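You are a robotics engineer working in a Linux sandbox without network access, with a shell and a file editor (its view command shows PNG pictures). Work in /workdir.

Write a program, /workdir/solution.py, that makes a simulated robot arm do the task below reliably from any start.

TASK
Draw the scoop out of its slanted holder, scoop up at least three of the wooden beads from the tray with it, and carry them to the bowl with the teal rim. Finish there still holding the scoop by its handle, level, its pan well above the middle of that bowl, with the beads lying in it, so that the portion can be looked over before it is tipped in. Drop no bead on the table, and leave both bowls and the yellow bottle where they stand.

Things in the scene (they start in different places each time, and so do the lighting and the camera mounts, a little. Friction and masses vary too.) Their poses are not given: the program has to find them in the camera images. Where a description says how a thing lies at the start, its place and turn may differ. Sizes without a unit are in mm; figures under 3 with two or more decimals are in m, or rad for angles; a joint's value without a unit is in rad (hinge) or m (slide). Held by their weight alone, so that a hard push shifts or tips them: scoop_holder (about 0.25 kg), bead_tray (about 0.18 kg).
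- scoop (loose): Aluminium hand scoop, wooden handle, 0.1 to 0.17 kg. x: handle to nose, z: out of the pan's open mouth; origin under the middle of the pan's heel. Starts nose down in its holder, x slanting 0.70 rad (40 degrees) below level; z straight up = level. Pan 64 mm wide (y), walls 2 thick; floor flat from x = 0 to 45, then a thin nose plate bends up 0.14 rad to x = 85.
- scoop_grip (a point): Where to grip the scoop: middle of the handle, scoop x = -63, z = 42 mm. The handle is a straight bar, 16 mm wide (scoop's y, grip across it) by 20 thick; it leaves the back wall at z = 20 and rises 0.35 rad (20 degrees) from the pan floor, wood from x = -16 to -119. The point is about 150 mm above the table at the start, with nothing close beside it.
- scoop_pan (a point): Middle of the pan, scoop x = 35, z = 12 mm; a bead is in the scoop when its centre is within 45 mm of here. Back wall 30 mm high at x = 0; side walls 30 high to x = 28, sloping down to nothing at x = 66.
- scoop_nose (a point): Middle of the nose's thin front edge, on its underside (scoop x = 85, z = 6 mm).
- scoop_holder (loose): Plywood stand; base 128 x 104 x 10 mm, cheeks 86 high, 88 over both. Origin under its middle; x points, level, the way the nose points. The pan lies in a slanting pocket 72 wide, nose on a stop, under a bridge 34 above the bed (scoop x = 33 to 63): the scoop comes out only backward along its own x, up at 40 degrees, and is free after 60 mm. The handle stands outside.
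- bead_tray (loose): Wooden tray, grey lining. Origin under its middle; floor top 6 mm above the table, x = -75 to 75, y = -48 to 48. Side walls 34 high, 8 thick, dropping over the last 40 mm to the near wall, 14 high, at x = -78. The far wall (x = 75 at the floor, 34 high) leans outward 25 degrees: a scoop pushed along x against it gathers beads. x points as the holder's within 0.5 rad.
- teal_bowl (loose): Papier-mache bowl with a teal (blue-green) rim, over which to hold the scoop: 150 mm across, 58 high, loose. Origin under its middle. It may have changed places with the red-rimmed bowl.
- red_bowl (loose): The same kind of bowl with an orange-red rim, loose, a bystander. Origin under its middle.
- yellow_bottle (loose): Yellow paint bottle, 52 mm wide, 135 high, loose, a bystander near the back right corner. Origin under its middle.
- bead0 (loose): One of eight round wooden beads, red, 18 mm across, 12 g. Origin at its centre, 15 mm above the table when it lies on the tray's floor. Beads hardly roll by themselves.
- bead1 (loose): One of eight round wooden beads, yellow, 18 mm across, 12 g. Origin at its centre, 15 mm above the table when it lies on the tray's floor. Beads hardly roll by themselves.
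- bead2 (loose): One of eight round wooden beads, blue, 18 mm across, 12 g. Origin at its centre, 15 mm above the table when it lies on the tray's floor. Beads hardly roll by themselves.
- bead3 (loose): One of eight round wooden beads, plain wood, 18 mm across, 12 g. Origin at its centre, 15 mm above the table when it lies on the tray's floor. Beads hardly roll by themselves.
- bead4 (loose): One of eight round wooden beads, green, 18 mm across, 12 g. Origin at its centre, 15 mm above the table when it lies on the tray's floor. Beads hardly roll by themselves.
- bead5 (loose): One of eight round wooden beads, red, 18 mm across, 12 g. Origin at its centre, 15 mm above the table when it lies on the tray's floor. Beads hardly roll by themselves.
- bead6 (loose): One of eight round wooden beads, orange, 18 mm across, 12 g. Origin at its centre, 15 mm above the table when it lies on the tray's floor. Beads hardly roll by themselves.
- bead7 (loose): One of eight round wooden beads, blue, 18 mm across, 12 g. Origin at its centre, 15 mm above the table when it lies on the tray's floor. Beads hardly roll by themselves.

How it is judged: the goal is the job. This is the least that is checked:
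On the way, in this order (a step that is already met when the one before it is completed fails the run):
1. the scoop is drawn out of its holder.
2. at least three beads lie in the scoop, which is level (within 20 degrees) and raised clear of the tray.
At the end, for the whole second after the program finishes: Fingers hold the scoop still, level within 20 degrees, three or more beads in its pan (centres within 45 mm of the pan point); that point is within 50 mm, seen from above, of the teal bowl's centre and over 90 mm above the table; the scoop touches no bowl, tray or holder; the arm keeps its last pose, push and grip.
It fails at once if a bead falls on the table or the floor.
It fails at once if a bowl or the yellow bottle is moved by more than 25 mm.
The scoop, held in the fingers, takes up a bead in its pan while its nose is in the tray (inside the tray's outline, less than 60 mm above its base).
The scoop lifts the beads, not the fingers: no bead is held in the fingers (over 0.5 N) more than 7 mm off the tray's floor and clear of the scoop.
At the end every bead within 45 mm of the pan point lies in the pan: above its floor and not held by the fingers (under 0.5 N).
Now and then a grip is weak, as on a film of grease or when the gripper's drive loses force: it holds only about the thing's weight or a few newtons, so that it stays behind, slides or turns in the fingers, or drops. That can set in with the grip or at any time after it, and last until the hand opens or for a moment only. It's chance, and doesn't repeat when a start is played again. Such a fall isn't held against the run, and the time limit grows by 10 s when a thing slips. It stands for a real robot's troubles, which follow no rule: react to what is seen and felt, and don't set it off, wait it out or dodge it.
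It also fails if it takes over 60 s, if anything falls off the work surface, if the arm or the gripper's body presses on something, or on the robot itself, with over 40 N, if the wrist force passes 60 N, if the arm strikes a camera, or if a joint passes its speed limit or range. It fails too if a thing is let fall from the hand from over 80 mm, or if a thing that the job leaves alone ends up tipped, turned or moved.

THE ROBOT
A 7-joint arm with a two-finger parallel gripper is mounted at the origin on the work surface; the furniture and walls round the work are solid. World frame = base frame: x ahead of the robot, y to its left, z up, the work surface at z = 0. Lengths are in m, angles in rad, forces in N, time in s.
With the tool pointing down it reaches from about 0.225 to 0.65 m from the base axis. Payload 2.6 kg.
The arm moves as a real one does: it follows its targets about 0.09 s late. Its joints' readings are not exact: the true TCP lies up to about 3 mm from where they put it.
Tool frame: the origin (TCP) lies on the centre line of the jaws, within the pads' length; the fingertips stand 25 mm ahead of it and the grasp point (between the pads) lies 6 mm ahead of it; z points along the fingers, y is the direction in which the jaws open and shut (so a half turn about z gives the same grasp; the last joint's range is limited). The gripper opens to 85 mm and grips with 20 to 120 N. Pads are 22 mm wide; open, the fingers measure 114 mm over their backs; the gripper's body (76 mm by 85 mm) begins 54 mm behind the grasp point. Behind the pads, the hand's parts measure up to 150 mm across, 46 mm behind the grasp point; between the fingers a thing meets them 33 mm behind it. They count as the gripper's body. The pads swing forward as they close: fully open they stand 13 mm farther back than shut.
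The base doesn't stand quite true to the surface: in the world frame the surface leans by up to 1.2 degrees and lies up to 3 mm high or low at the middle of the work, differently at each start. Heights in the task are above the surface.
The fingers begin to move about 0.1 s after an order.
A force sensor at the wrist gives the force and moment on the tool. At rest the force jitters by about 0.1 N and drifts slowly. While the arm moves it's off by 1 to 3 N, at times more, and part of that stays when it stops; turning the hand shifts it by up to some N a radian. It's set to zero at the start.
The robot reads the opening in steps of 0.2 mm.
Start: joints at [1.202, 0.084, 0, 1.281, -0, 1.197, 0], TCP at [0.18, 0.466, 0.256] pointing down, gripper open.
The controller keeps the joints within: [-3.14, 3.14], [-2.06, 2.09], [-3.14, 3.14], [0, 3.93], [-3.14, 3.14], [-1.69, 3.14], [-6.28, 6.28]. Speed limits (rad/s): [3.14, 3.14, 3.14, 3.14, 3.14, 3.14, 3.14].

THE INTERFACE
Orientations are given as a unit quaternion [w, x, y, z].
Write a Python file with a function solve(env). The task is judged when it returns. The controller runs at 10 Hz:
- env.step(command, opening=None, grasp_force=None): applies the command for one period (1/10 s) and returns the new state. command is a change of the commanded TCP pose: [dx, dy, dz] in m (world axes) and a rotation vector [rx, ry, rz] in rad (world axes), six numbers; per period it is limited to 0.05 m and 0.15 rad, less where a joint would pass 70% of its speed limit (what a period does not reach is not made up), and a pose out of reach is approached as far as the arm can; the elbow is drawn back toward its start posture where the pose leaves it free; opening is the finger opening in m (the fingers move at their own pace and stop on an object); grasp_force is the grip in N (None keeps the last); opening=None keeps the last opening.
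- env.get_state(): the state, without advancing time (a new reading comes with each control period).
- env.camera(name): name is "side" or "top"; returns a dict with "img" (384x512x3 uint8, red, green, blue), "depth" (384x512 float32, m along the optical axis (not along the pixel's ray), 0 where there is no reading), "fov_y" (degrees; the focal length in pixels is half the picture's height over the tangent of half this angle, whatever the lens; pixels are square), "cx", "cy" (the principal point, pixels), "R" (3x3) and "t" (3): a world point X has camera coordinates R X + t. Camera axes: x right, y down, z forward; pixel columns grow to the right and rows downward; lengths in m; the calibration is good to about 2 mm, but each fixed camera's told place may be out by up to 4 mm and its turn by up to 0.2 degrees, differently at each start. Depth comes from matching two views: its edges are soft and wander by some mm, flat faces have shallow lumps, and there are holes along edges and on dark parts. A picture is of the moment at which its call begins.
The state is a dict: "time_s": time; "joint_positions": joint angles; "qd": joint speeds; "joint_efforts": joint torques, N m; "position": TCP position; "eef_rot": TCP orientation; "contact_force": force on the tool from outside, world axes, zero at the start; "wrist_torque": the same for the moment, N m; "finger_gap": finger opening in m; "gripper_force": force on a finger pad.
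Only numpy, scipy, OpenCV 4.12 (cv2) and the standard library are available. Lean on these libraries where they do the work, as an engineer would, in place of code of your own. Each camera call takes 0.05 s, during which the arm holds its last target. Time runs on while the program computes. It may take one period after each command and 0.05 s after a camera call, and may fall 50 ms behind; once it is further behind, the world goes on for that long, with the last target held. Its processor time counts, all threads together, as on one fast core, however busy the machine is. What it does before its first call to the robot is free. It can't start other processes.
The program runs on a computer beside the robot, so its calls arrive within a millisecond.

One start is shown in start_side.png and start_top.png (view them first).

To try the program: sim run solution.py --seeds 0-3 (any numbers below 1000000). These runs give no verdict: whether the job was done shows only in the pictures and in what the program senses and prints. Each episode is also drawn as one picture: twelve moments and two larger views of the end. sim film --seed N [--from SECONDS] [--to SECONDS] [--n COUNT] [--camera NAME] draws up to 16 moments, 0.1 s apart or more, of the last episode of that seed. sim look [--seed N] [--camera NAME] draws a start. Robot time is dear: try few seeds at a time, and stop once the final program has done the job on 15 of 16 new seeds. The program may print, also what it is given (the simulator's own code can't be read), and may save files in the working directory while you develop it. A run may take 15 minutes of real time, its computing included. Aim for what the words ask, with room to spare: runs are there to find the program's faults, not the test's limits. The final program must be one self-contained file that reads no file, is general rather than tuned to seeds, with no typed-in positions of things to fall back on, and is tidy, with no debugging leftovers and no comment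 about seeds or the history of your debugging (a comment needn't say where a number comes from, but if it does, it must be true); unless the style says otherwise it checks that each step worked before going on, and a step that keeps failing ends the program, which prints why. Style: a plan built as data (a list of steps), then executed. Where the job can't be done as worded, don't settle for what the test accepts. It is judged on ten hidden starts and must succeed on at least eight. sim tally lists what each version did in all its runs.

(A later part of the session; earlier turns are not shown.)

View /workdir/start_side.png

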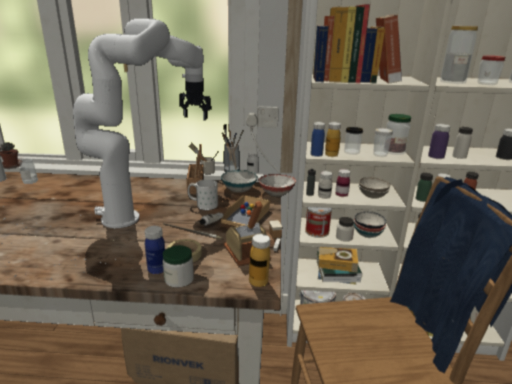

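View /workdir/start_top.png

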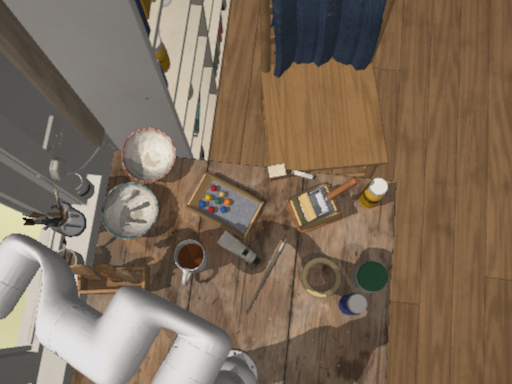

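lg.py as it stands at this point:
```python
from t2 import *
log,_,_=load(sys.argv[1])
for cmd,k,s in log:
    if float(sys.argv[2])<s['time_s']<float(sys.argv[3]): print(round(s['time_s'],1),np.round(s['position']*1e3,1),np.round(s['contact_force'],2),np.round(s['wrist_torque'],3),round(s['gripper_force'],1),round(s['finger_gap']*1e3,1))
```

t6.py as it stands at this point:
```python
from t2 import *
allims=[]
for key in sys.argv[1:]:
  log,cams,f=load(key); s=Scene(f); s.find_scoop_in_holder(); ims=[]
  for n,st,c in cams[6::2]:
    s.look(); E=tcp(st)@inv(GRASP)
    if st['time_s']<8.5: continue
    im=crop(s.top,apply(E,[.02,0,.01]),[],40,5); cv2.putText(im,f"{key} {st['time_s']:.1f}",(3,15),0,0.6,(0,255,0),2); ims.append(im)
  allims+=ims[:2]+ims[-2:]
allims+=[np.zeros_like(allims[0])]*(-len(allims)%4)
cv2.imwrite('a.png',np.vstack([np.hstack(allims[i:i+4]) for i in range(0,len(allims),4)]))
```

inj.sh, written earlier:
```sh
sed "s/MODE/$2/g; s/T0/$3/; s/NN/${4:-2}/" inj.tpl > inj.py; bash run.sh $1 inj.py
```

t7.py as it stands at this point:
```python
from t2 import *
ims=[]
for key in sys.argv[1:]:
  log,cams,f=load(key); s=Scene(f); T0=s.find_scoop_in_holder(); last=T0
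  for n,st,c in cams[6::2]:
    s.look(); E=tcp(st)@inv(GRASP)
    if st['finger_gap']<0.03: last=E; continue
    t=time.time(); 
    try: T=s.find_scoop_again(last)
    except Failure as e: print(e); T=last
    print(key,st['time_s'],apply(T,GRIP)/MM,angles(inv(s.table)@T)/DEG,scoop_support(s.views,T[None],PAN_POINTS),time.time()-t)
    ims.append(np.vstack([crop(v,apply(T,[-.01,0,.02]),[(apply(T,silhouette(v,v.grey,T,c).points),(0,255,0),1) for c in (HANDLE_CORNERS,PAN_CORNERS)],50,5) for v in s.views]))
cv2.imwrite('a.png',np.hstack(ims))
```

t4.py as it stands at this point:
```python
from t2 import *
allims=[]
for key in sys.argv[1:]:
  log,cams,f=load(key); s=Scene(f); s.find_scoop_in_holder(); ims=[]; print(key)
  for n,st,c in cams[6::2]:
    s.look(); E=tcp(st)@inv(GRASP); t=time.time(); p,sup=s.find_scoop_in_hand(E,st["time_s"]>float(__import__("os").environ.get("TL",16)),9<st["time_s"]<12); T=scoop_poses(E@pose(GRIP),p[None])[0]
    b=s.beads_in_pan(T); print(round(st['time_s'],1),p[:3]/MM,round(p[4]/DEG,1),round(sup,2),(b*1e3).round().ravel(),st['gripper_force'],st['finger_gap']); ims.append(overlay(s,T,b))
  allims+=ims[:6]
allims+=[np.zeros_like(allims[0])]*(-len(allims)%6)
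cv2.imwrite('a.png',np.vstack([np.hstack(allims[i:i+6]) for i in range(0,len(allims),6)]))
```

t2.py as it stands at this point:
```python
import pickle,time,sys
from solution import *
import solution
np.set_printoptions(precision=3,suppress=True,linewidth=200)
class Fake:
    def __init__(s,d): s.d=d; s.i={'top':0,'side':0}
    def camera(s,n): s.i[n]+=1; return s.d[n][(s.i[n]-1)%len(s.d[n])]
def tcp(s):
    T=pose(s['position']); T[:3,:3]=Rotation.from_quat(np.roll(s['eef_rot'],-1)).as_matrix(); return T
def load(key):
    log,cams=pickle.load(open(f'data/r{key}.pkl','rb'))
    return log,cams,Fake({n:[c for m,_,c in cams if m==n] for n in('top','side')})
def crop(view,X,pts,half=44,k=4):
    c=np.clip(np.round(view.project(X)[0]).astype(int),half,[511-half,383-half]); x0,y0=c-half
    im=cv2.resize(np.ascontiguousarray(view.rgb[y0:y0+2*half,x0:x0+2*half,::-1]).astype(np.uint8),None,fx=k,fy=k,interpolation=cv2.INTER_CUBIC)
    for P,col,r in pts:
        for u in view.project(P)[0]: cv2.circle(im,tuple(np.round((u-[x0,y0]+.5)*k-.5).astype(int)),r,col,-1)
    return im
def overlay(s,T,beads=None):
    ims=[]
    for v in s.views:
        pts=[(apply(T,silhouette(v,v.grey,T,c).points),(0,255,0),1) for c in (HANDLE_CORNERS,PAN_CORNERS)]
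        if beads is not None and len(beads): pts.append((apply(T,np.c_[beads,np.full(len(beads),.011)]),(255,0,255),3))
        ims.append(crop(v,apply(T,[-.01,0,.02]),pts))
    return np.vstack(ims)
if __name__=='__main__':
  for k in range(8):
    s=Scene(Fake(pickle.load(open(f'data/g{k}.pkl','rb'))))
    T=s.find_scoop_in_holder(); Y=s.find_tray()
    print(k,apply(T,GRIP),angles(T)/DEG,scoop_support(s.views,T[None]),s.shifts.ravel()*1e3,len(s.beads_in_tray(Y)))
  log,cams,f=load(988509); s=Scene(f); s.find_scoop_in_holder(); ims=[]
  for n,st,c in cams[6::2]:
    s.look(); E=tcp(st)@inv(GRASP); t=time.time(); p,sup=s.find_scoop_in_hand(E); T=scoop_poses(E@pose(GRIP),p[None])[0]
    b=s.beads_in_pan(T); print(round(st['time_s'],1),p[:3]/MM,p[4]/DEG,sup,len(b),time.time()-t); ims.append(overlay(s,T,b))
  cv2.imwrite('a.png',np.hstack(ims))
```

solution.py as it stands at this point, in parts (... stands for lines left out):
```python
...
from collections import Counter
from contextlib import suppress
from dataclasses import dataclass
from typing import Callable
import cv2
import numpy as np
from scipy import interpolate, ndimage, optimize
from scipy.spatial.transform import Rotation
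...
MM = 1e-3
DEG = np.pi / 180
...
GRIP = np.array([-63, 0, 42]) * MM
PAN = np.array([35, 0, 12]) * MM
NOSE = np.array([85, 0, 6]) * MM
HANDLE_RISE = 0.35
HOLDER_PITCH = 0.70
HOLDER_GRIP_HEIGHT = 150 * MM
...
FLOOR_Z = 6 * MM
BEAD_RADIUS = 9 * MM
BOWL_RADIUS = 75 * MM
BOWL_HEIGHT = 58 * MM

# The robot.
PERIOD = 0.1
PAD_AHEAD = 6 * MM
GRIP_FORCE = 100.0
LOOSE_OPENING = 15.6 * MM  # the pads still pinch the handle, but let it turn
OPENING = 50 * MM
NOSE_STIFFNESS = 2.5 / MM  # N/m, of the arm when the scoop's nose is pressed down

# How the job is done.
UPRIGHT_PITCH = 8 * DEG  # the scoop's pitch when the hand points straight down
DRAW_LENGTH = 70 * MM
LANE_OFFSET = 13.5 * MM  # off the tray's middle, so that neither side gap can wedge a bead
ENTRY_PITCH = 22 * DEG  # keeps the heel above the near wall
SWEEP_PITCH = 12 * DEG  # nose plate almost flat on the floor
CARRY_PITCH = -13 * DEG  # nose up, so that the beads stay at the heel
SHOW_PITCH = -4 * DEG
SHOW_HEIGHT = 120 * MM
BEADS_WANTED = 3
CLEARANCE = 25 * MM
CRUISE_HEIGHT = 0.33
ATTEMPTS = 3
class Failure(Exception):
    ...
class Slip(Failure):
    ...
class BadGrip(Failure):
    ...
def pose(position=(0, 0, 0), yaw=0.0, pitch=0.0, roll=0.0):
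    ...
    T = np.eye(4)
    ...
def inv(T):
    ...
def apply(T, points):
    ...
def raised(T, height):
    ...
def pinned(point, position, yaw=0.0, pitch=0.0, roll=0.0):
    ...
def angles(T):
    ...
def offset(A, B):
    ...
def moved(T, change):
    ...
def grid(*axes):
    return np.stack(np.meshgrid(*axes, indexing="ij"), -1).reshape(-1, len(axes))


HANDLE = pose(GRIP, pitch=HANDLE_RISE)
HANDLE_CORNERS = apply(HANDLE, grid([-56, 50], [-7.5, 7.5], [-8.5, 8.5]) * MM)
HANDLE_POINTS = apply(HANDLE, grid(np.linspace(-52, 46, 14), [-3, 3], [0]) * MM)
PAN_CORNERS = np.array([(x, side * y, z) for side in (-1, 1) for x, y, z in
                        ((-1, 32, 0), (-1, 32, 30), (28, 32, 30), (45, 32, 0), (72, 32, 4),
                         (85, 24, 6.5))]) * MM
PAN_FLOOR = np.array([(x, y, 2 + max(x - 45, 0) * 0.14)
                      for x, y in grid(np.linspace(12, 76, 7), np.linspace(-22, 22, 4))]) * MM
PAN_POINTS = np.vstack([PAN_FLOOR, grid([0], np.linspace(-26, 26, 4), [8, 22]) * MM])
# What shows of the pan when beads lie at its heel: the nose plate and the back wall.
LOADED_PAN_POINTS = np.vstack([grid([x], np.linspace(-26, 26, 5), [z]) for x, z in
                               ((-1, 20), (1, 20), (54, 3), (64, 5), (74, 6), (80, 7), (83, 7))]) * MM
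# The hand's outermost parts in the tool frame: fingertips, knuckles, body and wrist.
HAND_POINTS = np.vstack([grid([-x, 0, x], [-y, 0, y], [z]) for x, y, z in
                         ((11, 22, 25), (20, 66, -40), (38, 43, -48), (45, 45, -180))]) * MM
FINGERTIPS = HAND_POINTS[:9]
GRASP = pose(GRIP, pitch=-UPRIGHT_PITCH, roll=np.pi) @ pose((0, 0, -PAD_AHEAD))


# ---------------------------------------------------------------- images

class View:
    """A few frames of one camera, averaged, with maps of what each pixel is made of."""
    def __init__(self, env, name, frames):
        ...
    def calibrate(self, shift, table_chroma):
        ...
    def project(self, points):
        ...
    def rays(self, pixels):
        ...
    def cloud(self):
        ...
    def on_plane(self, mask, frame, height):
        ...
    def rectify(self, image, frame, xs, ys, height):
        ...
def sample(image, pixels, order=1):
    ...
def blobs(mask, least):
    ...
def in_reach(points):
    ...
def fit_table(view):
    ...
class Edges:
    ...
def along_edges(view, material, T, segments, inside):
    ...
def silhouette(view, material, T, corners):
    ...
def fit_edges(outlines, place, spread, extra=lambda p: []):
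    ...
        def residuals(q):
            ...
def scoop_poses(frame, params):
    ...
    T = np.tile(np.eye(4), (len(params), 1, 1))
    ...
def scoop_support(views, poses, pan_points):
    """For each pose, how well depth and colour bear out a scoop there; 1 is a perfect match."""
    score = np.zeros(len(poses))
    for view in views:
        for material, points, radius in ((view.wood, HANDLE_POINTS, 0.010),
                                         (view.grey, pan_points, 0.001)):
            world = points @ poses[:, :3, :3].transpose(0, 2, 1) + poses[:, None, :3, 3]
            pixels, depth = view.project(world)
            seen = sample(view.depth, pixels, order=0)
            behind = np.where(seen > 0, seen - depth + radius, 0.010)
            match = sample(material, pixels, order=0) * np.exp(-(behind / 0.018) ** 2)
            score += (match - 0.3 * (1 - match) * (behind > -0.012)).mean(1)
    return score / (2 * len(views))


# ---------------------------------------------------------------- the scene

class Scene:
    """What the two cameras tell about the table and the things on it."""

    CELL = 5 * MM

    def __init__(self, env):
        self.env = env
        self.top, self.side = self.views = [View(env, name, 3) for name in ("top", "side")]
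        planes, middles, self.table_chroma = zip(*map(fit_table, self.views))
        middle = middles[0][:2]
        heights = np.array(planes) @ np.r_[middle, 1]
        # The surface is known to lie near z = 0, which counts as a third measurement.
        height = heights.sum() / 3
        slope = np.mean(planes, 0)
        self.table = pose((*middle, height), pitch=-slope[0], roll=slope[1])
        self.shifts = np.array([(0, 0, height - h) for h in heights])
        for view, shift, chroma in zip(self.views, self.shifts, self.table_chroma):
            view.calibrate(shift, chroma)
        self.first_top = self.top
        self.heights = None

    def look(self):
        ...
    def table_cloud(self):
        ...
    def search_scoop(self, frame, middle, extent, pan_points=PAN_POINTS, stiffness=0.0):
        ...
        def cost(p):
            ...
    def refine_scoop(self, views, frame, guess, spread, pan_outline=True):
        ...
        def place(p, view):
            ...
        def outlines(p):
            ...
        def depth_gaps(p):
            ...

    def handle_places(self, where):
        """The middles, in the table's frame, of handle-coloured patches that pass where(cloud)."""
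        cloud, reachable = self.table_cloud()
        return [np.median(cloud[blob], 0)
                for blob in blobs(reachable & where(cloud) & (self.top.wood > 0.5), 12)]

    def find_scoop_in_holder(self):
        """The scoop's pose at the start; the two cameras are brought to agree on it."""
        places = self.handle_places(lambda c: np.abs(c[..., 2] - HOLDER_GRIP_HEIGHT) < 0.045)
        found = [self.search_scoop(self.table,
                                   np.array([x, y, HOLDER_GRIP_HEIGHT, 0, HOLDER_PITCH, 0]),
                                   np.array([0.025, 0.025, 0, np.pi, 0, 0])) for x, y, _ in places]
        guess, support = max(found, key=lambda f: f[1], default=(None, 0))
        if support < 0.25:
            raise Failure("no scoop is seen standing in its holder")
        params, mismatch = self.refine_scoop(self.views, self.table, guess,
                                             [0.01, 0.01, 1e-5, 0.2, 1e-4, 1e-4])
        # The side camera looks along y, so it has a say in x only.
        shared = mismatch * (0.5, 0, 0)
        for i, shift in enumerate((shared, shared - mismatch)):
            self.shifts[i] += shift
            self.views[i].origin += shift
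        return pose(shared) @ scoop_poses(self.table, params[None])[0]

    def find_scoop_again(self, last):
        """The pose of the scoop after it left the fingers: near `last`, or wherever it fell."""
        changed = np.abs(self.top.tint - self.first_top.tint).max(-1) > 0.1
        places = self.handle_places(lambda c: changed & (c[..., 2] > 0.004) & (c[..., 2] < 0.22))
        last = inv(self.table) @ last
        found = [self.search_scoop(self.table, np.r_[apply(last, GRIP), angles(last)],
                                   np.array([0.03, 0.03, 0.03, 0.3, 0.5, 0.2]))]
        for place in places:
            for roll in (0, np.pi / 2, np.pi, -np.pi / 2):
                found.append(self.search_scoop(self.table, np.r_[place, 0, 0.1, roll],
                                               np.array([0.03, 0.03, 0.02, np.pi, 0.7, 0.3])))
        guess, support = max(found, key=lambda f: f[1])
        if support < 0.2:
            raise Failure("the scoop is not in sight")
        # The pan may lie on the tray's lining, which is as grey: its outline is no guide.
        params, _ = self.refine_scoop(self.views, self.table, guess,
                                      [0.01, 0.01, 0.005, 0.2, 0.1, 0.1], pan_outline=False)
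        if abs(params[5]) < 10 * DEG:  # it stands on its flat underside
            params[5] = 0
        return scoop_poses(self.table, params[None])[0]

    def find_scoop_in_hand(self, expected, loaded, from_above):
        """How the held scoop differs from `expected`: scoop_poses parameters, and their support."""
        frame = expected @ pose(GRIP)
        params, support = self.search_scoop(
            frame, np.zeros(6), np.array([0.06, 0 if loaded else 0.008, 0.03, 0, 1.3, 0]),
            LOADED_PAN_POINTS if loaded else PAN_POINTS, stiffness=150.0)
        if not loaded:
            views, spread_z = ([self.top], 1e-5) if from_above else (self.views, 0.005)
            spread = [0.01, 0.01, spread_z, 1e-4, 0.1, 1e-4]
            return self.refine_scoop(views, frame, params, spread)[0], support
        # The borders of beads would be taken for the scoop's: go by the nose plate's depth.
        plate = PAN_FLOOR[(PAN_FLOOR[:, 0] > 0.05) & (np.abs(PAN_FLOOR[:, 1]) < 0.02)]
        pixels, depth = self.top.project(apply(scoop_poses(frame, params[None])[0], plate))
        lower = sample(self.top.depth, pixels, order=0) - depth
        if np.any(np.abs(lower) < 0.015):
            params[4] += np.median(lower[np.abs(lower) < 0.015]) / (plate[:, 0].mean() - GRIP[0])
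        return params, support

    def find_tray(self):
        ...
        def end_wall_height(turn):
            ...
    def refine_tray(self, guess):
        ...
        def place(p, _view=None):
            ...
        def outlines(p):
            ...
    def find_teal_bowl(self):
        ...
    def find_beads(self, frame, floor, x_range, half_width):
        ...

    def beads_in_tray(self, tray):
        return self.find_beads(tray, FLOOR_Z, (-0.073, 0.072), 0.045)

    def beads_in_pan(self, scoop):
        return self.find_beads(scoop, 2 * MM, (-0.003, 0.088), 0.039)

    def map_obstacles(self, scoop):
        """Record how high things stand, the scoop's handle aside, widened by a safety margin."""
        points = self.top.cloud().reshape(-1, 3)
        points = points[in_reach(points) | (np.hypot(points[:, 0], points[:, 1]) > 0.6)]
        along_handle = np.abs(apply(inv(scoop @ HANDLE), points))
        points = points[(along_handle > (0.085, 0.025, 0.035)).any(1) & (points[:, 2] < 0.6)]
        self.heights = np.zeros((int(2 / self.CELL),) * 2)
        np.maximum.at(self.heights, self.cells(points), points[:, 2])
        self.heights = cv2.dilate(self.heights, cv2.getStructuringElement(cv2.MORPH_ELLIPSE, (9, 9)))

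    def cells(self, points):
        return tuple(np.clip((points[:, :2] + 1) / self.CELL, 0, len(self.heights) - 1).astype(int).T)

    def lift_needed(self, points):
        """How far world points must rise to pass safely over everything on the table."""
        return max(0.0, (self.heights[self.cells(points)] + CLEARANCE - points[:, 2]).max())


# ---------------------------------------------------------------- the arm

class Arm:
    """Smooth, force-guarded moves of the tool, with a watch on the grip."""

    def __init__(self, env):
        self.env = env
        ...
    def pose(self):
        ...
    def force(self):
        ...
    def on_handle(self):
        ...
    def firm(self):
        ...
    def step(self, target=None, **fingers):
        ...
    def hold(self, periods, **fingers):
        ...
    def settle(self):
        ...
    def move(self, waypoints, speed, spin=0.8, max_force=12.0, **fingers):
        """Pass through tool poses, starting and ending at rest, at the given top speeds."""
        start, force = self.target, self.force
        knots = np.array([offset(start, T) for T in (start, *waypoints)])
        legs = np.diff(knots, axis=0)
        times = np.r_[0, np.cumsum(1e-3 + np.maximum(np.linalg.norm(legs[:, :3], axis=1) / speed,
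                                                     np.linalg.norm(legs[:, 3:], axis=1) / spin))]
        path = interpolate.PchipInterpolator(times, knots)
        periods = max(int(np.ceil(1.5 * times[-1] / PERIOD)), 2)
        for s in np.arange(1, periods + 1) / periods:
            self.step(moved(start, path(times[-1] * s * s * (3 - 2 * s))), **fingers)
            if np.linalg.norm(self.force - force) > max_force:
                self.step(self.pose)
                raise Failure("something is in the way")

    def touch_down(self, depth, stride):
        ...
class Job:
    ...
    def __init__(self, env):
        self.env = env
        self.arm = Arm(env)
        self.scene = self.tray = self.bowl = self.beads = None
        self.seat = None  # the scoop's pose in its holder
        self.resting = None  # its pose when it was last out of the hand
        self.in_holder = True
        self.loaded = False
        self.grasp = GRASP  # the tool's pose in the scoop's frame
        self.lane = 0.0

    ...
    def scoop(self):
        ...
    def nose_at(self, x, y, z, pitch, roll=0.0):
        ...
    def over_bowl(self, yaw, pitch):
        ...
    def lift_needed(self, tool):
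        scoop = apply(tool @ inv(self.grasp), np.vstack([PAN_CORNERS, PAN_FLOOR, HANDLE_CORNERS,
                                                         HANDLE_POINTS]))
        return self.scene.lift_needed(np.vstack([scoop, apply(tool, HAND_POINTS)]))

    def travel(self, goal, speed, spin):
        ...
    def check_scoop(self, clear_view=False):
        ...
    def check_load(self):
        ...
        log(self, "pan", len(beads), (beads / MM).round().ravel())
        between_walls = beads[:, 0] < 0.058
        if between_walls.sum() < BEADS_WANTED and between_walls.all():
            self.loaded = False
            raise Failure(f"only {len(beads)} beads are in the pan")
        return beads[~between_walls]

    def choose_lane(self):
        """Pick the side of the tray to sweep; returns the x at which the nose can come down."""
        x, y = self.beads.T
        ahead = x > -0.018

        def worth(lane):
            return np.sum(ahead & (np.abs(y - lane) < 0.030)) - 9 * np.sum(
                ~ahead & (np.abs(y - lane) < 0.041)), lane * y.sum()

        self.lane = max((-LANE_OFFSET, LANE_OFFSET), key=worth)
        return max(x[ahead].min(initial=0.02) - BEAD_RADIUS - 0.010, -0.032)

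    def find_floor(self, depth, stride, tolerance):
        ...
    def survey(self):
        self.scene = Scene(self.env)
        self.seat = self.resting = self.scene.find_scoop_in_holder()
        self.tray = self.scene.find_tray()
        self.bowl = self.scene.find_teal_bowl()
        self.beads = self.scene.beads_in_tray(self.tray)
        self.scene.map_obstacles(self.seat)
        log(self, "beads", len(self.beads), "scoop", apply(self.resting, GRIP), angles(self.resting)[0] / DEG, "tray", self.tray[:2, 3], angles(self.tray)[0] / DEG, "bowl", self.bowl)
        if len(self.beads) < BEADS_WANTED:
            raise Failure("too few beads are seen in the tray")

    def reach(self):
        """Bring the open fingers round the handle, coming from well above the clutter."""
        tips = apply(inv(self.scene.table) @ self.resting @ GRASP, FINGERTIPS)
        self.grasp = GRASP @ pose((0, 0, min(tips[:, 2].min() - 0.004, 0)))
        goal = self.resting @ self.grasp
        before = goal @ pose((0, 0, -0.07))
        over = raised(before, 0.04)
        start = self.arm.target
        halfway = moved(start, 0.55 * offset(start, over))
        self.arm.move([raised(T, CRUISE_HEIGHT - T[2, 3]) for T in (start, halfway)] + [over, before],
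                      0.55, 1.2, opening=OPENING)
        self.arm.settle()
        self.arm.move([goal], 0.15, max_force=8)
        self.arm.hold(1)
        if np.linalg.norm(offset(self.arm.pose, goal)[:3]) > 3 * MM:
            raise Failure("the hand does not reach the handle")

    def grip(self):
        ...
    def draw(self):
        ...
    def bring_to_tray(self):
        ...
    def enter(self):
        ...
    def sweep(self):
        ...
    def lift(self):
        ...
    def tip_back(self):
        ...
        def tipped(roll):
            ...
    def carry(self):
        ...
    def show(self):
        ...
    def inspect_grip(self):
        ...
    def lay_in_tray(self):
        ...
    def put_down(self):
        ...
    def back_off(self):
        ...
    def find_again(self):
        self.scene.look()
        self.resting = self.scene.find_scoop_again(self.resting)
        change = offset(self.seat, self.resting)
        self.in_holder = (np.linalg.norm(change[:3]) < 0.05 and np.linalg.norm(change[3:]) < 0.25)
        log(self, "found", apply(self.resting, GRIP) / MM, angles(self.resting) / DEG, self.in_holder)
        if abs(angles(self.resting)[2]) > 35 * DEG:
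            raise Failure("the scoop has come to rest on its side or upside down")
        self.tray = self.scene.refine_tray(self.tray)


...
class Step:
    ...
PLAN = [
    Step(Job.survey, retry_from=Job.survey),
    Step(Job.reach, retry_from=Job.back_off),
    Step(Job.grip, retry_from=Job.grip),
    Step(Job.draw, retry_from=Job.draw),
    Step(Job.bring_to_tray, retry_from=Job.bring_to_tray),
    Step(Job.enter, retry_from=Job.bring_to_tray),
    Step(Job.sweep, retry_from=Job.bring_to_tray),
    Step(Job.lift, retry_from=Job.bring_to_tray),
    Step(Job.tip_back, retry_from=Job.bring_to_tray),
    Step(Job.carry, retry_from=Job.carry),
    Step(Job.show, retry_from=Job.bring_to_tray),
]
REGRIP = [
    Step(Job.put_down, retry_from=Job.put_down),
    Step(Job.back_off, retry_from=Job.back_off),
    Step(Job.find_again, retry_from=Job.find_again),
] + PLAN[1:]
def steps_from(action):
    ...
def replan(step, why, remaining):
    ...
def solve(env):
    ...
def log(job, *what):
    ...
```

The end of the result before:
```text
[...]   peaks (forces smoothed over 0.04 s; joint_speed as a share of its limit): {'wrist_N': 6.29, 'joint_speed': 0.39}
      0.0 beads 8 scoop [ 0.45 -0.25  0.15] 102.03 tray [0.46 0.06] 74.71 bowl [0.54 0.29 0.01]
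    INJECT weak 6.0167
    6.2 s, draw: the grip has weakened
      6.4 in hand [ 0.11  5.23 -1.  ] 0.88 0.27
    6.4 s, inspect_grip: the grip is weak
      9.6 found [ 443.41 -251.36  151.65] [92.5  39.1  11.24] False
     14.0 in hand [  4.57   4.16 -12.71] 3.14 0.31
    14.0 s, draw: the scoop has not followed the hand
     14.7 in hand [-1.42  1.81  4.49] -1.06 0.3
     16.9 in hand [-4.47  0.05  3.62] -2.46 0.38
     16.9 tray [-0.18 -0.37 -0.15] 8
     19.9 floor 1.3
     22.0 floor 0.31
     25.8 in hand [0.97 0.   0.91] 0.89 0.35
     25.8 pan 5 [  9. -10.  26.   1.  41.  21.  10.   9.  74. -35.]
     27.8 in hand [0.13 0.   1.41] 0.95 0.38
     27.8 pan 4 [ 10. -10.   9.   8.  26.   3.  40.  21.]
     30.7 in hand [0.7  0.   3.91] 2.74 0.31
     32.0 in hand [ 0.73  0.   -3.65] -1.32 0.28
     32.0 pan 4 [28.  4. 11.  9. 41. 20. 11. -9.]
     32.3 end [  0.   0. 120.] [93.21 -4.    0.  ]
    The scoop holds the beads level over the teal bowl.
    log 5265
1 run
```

```bash
cd /workdir; OMP_NUM_THREADS=1 python3 - <<'E'
import sys
sys.argv=['x','5876','9926','5265']
src=open('t7.py').read().replace("    t=time.time(); ","    if st['time_s']>13: continue\n    t=time.time(); ")
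exec(src)
E
python3 lg.py 5876 14.3 16.2; python3 lg.py 5265 12.4 15.5
```

View /workdir/a.png

```text
5876 11.7583 [ 504.744 -125.646   64.187] [108.233  12.964 -12.544] [0.403] 0.9437904357910156
9926 10.1333 [ 479.277 -418.762   44.558] [104.612  -3.701  -0.   ] [0.644] 2.491119861602783
5265 9.675 [ 443.898 -251.513  149.343] [97.026 39.432 -0.   ] [0.307] 0.5671391487121582
14.3 [ 467.8 -101.8  146.2] [-0.22 -0.21  0.5 ] [0.012 0.095 0.032] 0.0 49.9
14.4 [ 470.9 -103.8  140.1] [-0.55  0.51  1.05] [0.012 0.089 0.008] 0.0 49.9
14.5 [ 475.3 -106.7  131.1] [-1.53  0.22  0.99] [-0.008  0.078  0.013] 0.0 49.9
14.6 [ 480.4 -110.1  120.2] [-1.04  0.58 -0.19] [-0.007  0.11   0.003] 0.0 49.9
14.7 [ 485.9 -113.8  108.5] [-0.35 -1.    0.67] [0.023 0.097 0.023] 0.0 49.9
14.8 [ 491.4 -117.5   97. ] [-0.85  0.08  1.13] [0.007 0.11  0.027] 0.0 49.9
14.9 [ 496.2 -120.8   86.5] [ 0.01 -0.62 -0.23] [0.002 0.103 0.016] 0.0 49.9
15.0 [ 500.1 -123.4   78.1] [-0.68  0.52  0.79] [0.011 0.09  0.006] 0.0 49.9
15.1 [ 502.4 -124.8   72.9] [-15.74   5.7   25.97] [ 0.799  2.514 -0.01 ] 13.2 49.9
15.2 [ 504.  -125.2   73.5] [-7.06  2.43 10.44] [0.381 1.094 0.007] 5.2 49.9
15.3 [ 503.1 -124.9   75.2] [-0.66 -0.37  0.23] [0.015 0.077 0.017] 0.0 49.9
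15.4 [ 502.6 -125.1   77.1] [-0.84 -0.28  1.25] [0.006 0.105 0.003] 0.0 49.9
15.5 [ 503.1 -125.    77.4] [-0.71  0.13 -0.09] [0.011 0.107 0.011] 0.0 49.9
15.6 [ 501.1 -124.9   81.6] [-0.85  0.68 -0.67] [0.013 0.107 0.023] 0.0 49.9
15.7 [ 497.2 -124.9   92.8] [-0.25  0.06 -1.02] [0.003 0.088 0.021] 0.0 49.9
15.8 [ 492.5 -125.1  110.4] [-0.62  1.57 -0.23] [-0.001  0.099  0.007] 0.0 49.9
15.9 [ 489.3 -125.2  133.9] [-0.75 -1.11 -0.06] [0.009 0.124 0.015] 0.0 49.9
16.0 [ 489.  -125.2  164.6] [-2.68 -2.91  0.55] [-0.     0.113  0.018] 0.0 49.9
16.1 [ 489.6 -125.4  201.1] [-0.71  0.42 -0.52] [-0.007  0.094 -0.   ] 0.0 49.9
12.5 [ 444.2 -246.7  159.1] [-0.94 -0.72 -0.3 ] [ 0.216 -0.085 -0.012] 0.0 49.9
12.6 [ 444.5 -248.4  157.5] [-0.66 -0.63 -0.4 ] [ 0.239 -0.082 -0.018] 0.0 49.9
12.7 [ 444.7 -248.4  157.5] [-0.34 -0.34 -0.05] [ 0.247 -0.083 -0.019] 0.0 49.9
12.8 [ 444.9 -248.3  157.6] [ 1.19 -0.82  0.62] [ 0.144 -0.273  0.123] 0.6 36.8
12.9 [ 445.3 -248.2  158. ] [ 0.63 -1.02 -0.09] [ 0.161 -0.197  0.041] 1.0 21.7
13.0 [ 446.1 -248.   159. ] [-0.    0.59  3.75] [ 0.334 -0.163  0.029] 96.9 15.5
13.1 [ 446.1 -247.9  159. ] [0.61 0.52 3.57] [ 0.306 -0.262  0.059] 97.0 15.5
13.2 [ 446.1 -247.9  159. ] [0.69 0.52 3.57] [ 0.309 -0.253  0.059] 97.0 15.5
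13.3 [ 445.9 -247.8  159.4] [ 0.76  0.84 -1.04] [ 0.556 -0.427 -0.011] 97.0 15.5
13.4 [ 445.9 -247.5  162.7] [ 2.42 -0.3  -2.93] [ 0.361 -0.705  0.021] 97.5 14.2
13.5 [ 444.8 -248.   169.4] [-0.4  -1.04 -1.61] [ 0.188 -0.273  0.022] 98.3 14.2
13.6 [ 444.6 -248.3  178.7] [-0.75 -1.49 -1.81] [ 0.164 -0.173  0.027] 98.3 14.2
13.7 [ 444.7 -248.4  188.1] [-0.15 -1.63 -0.73] [ 0.139 -0.143  0.041] 98.4 14.2
13.8 [ 444.9 -248.4  194.9] [-0.98 -0.97 -1.34] [ 0.124 -0.137  0.024] 98.4 14.2
13.9 [ 444.9 -248.4  197.6] [-0.52 -0.76 -2.54] [ 0.219 -0.217  0.01 ] 98.5 14.2
14.0 [ 444.8 -248.3  197.6] [-0.21 -1.07 -2.07] [ 0.128 -0.227  0.034] 98.4 14.2
14.3 [ 445.1 -247.9  198.4] [-0.81 -0.93 -3.83] [ 0.173 -0.249  0.016] 98.1 14.2
14.4 [ 447.9 -246.4  203.8] [-0.47 -0.55 -3.3 ] [ 0.081 -0.116  0.009] 98.1 14.2
14.6 [ 450.9 -245.3  209.2] [-0.81 -0.81 -1.64] [ 0.181 -0.152 -0.023] 98.2 14.2
14.7 [ 451.3 -245.3  209.9] [-0.11 -1.24 -1.99] [ 0.105 -0.197 -0.031] 98.2 14.2
14.9 [ 450.9 -245.1  210.5] [-1.07 -0.97 -3.79] [ 0.098 -0.153  0.   ] 98.3 14.2
15.1 [ 450.5 -245.1  215.9] [ 0.34 -0.44 -2.39] [ 0.289 -0.106 -0.008] 98.1 14.2
15.2 [ 450.8 -245.1  227.4] [-0.02 -0.53 -1.42] [ 0.277 -0.129 -0.014] 98.1 14.2
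15.2 [ 451.3 -245.1  239.5] [-0.17  0.28 -0.37] [ 0.257 -0.137 -0.004] 98.1 14.2
15.3 [ 451.3 -243.3  243.6] [ 0.33 -1.31  0.12] [ 0.2   -0.112 -0.001] 98.2 14.2
15.4 [ 448.8 -235.9  236. ] [ 0.28 -0.26  0.29] [ 0.226 -0.126 -0.025] 98.3 14.2
```

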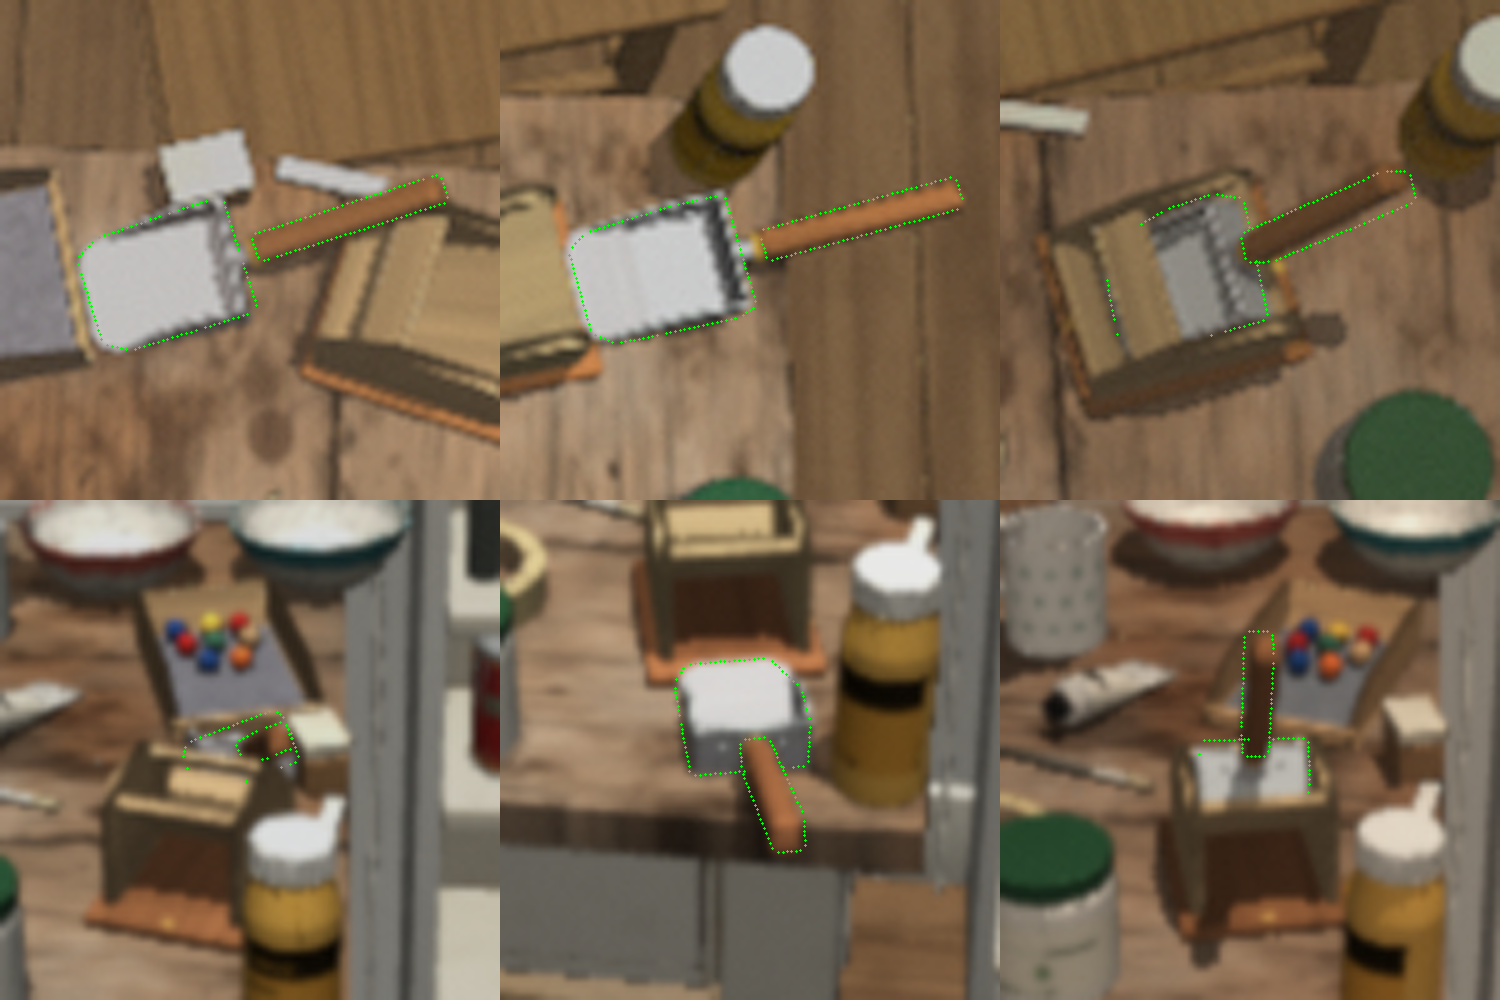

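```bash
cd /workdir; python3 t6.py 5265 >/dev/null; python3 - <<'E'
from t2 import *
log,cams,f=load(5265); s=Scene(f); ims=[]
for n,st,c in cams[6::2]:
    s.look()
    if st['time_s']>25: ims.append(crop(s.top,np.array([.46,.12,0]),[],60,4))
cv2.imwrite('a.png',np.hstack(ims))
E
python3 - <<'E'
s=open('solution.py').read()
def rep(a,b):
    global s
    assert s.count(a)==1,(s.count(a),a); s=s.replace(a,b)
rep("\nOPENING = 50 * MM","\nOPENING = 42 * MM")
# height map as its own class
a=s.index("    def map_obstacles"); b=s.index("# ---------------------------------------------------------------- the arm")
s=s[:a]+'''    def obstacles(self, scoop, margin):
        """A height map of all that the top camera sees, but for the scoop's handle."""
        points = self.top.cloud().reshape(-1, 3)
        points = points[(points[:, 0] > 0.1) & (points[:, 2] < 0.6)]
        from_handle = np.abs(apply(inv(scoop @ HANDLE), points))
        beside = (from_handle > (0.07 + margin, 0.017 + margin / 2, 0.03 + margin / 2)).any(1)
        return HeightMap(points[beside], margin)


'''+s[b:]
rep('''    CELL = 5 * MM

''','')
rep("        self.heights = None\n","")
rep('''class Scene:
''','''class HeightMap:
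    """How high things stand on the table, grown sideways and upward by a margin."""

    CELL = 5 * MM
    SIZE = 400

    def __init__(self, points, margin):
        heights = np.zeros((self.SIZE, self.SIZE))
        np.maximum.at(heights, self.cells(points), points[:, 2])
        width = 2 * int(0.8 * margin / self.CELL) + 1
        disc = cv2.getStructuringElement(cv2.MORPH_ELLIPSE, (width, width))
        self.heights = cv2.dilate(heights, disc) + margin

    def cells(self, points):
        index = points[:, :2] / self.CELL + self.SIZE / 2
        return tuple(np.clip(index, 0, self.SIZE - 1).astype(int).T)

    def lift_needed(self, points):
        """How far world points must rise to be clear of everything."""
        return max(0.0, (self.heights[self.cells(points)] - points[:, 2]).max())


class Scene:
''')
a=s.index("    def find_scoop_in_holder"); b=s.index("    def find_scoop_in_hand")
old=s[a:b]
s=s[:a]+'''    def find_seated_scoop(self, leeway=0.0):
        """The scoop in its holder, up to `leeway` off its usual height, or None if there is none.

        Returns its pose and how far the side camera sees it from where the top one does.
        """
        places = self.handle_places(lambda c: np.abs(c[..., 2] - HOLDER_GRIP_HEIGHT) < 0.045)
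        extent = np.array([0.025, 0.025, leeway, np.pi, 0, 0])
        found = [self.search_scoop(self.table, np.r_[x, y, HOLDER_GRIP_HEIGHT, 0, HOLDER_PITCH, 0],
                                   extent) for x, y, _ in places]
        guess, support = max(found, key=lambda f: f[1], default=(None, 0))
        if support < 0.22:
            return None
        params, mismatch = self.refine_scoop(self.views, self.table, guess,
                                             [0.01, 0.01, leeway / 4 + 1e-5, 0.2, 1e-4, 1e-4])
        return scoop_poses(self.table, params[None])[0], mismatch

    def align_cameras(self, mismatch):
        """Bring the two cameras to agree; returns how far that moves the top camera's picture."""
        shared = mismatch * (0.5, 0, 0)  # the side camera looks along y, so it has a say in x only
        for i, shift in enumerate((shared, shared - mismatch)):
            self.shifts[i] += shift
            self.views[i].origin += shift
        return pose(shared)

    def find_loose_scoop(self, last):
        """The pose of the scoop where it lies: near `last`, or wherever it has fallen."""
'''+old[old.index("        changed = "):]+s[b:]
rep('''        self.seat = self.resting = self.scene.find_scoop_in_holder()
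''','''        seated = self.scene.find_seated_scoop()
        if seated is None:
            raise Failure("no scoop is seen standing in its holder")
        self.resting = self.scene.align_cameras(seated[1]) @ seated[0]
''')
rep("        self.scene.map_obstacles(self.seat)\n","        self.obstacles = self.scene.obstacles(self.resting, CLEARANCE)\n")
rep("self.scene = self.tray = self.bowl = self.beads = None\n        self.seat = None  # the scoop's pose in its holder\n        self.resting = None  # its pose when it was last out of the hand",
    "self.scene = self.obstacles = self.tray = self.bowl = self.beads = None\n        self.resting = None  # the scoop's pose when it was last out of the hand")
rep("self.scene.lift_needed(","self.obstacles.lift_needed(")
rep('''        self.resting = self.scene.find_scoop_again(self.resting)
        change = offset(self.seat, self.resting)
        self.in_holder = (np.linalg.norm(change[:3]) < 0.05 and np.linalg.norm(change[3:]) < 0.25)
''','''        seated = self.scene.find_seated_scoop(leeway=0.02)
        self.in_holder = seated is not None
        self.resting = seated[0] if self.in_holder else self.scene.find_loose_scoop(self.resting)
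''')
rep('''        tips = apply(inv(self.scene.table) @ self.resting @ GRASP, FINGERTIPS)
        self.grasp = GRASP @ pose((0, 0, min(tips[:, 2].min() - 0.004, 0)))
''','''        self.grasp = GRASP if self.in_holder else self.choose_grasp()
''')
rep("self.arm.move([goal], 0.15, max_force=8)","self.arm.move([goal], 0.15 if self.in_holder else 0.04, max_force=6)")
rep('''    def choose_lane(self):''','''    def choose_grasp(self):
        """The grasp nearest the usual one that leaves the hand room beside a loose scoop."""
        nearby = self.scene.obstacles(self.resting, 3 * MM)
        points = np.vstack([OPEN_FINGERS, HAND_POINTS[9:]])
        options = []
        for along, back, lean in grid(np.arange(-24, 25, 8) * MM, np.arange(0, 13, 4) * MM,
                                      np.array([-12, 0, 12]) * DEG):
            pads = apply(HANDLE, (along, 0, 0))
            grasp = pose(pads, pitch=lean) @ pose(-GRIP) @ GRASP @ pose((0, 0, -back))
            clash = nearby.lift_needed(apply(self.resting @ grasp, points))
            options.append((10 * clash + 0.3 * abs(along) + back + 0.04 * abs(lean), clash, grasp))
        _, clash, grasp = min(options, key=lambda option: option[0])
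        log(self, "grasp", clash / MM, offset(GRASP, grasp) / ([MM] * 3 + [DEG] * 3))
        return grasp

    def choose_lane(self):''')
rep("FINGERTIPS = HAND_POINTS[:9]\n","OPEN_FINGERS = grid([-12, -4, 4, 12], [-36, -30, -24, 24, 30, 36], [25]) * MM\n")
rep('''        for s in np.arange(1, periods + 1) / periods:
            self.step(moved(start, path(times[-1] * s * s * (3 - 2 * s))), **fingers)
            if np.linalg.norm(self.force - force) > max_force:
                self.step(self.pose)
''','''        trail = [self.pose] * 2
        for s in np.arange(1, periods + 1) / periods:
            trail.append(self.pose)
            self.step(moved(start, path(times[-1] * s * s * (3 - 2 * s))), **fingers)
            if np.linalg.norm(self.force - force) > max_force:
                self.step(trail[-2])
                self.hold(2)
''')
open('solution.py','w').write(s)
E
sed -i 's/s.find_scoop_in_holder()/first(s)/; s/find_scoop_again/find_loose_scoop/' t4.py t6.py t7.py t2.py; sed -i 's/^def load(key):/def first(s):\n    T,m=s.find_seated_scoop(); return s.align_cameras(m)@T\ndef load(key):/' t2.py
bash inj.sh 15 hang 8.4 3; bash inj.sh 18 hang 8.4 2; bash inj.sh 17 weak 6.0
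```

View /workdir/a.png

```text
seed 15: ran (36.01 s, 1.91 s of it while the program computed)
  peaks (forces smoothed over 0.04 s; joint_speed as a share of its limit): {'wrist_N': 5.67, 'joint_speed': 0.61}
      0.0 beads 8 scoop [ 0.45 -0.24  0.15] 73.57 tray [0.47 0.1 ] 103.93 bowl [0.53 0.29 0.01]
    5.9 s, grip: the grip is weak
      7.7 in hand [ -4.92   3.96 -21.29] -13.56 0.27
    7.7 s, draw: the scoop has not followed the hand
    INJECT hang 8.4083
    8.6 s, draw: the grip has weakened
      8.8 in hand [ 3.97  7.08 -1.38] 2.24 -0.04
    8.8 s, inspect_grip: the scoop is not seen in the fingers
     11.3 found [ 430.38 -379.31   28.15] [ 85.18  -7.06 -10.41] False
     11.3 grasp 0.0 [-0.56  0.    3.96  0.    0.    0.  ]
     18.7 in hand [ 1.86  2.72 -3.59] -4.14 0.44
     21.5 in hand [ 1.53  1.59 -1.67] -3.57 0.38
     21.5 tray [-0.07 -0.1   0.04] 8
     24.8 floor -0.65
     26.8 floor 0.73
     30.6 in hand [-0.27  0.    1.71] 1.2 0.37
     30.6 pan 5 [ 44.   1.  11. -10.  26. -19.  24.   1.  10.  14.]
     33.1 in hand [-0.41  0.    2.24] 2.24 0.33
     34.3 in hand [-7.77  0.   -4.63] -0.8 0.3
     34.3 pan 4 [ 42.   1.  23.   2.  23. -18.  11.  -8.]
     34.7 end [  0.   0. 120.] [88.63 -4.    0.  ]
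    The scoop holds the beads level over the teal bowl.
    log 5876
1 run
seed 18: ran (59.26 s, 5.16 s of it while the program computed)
  peaks (forces smoothed over 0.04 s; joint_speed as a share of its limit): {'wrist_N': 4.5, 'joint_speed': 0.7}
      0.0 beads 8 scoop [ 0.43 -0.25  0.15] 77.47 tray [0.47 0.08] 105.92 bowl [0.38 0.31 0.  ]
      7.1 in hand [ 1.17  2.88 -4.48] 1.08 0.34
    INJECT hang 8.4917
    8.7 s, bring_to_tray: the grip has weakened
    8.9 s, inspect_grip: the handle has left the fingers
     11.4 found [ 525.92 -160.63   16.82] [115.44 -20.92  -1.14] False
     11.4 grasp 47.91 [-27.87   0.    19.2    0.   -12.     0.  ]
     19.0 in hand [ 3.97 -0.37  2.91] 2.66 0.6
     20.2 in hand [ 2.35 -0.9  -1.87] -2.03 0.42
     20.2 tray [-0.03 -0.01 -0.02] 8
     23.2 floor 2.44
     25.2 floor 0.64
     29.0 in hand [1.07 0.   5.02] 4.59 0.42
    29.0 s, tip_back: the scoop has slipped too far in the fingers
     30.6 in hand [3.03 0.   1.94] 0.69 0.37
     35.4 found [486.31 -51.94  49.84] [107.98   1.11  -1.06] False
     35.4 grasp 0.0 [22.54  0.   -8.23  0.    0.    0.  ]
     43.8 in hand [ 6.4   3.34 -2.91] -1.03 0.29
     44.7 in hand [ 0.05 -0.61  1.21] -0.96 0.42
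     44.7 tray [-1.2  -0.3  -0.07] 8
     47.7 floor 1.29
     49.8 floor 0.5
     53.6 in hand [-0.93  0.   -1.75] 1.55 0.37
     53.6 pan 5 [ 23. -21.  10.  -8.  40.  -9.  11.  15.  24.   2.]
     56.5 in hand [-0.03  0.    1.58] 2.55 0.31
     57.7 in hand [-2.24  0.    0.85] 1.31 0.27
     57.7 pan 3 [ 23. -21.  37. -10.  26.   1.]
     58.0 end [  0.   0. 120.] [108.88  -4.    -0.  ]
    The scoop holds the beads level over the teal bowl.
    log 76592
1 run
seed 17: ran (33.46 s, 1.46 s of it while the program computed)
  peaks (forces smoothed over 0.04 s; joint_speed as a share of its limit): {'wrist_N': 4.52, 'joint_speed': 0.41}
      0.0 beads 8 scoop [ 0.45 -0.25  0.15] 102.03 tray [0.46 0.06] 74.71 bowl [0.54 0.29 0.01]
    INJECT weak 6.0
    6.2 s, draw: the grip has weakened
      6.4 in hand [-0.28  5.3  -1.13] 1.05 0.27
    6.4 s, inspect_grip: the grip is weak
      9.7 found [ 446.59 -250.87  145.76] [100.93  39.29  -0.69] True
     14.3 in hand [ 0.03  5.95 -0.84] 0.8 0.3
     16.7 in hand [-3.58  3.73 -2.51] -0.61 0.37
     16.7 tray [-0.22 -0.43 -0.1 ] 8
     19.6 floor 3.12
     21.8 floor 0.19
     25.6 in hand [-1.01  0.   -1.3 ] -0.32 0.34
     25.6 pan 5 [  8. -19.  25.  15.   9.   3.  24.  -3.  78. -34.]
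     27.7 in hand [-1.69  0.    2.32] -0.48 0.37
     27.7 pan 4 [  8. -19.  24.  -8.  24.  12.   9.   3.]
     30.6 in hand [-1.41  0.    3.25] 3.23 0.31
     31.9 in hand [1.39 0.   0.07] 1.12 0.37
     31.9 pan 4 [ 24.  -8.  24.  12.  11.   3.  10. -20.]
     32.2 end [  0.   0. 120.] [88.21 -4.   -0.  ]
    The scoop holds the beads level over the teal bowl.
    log 5265
1 run
```

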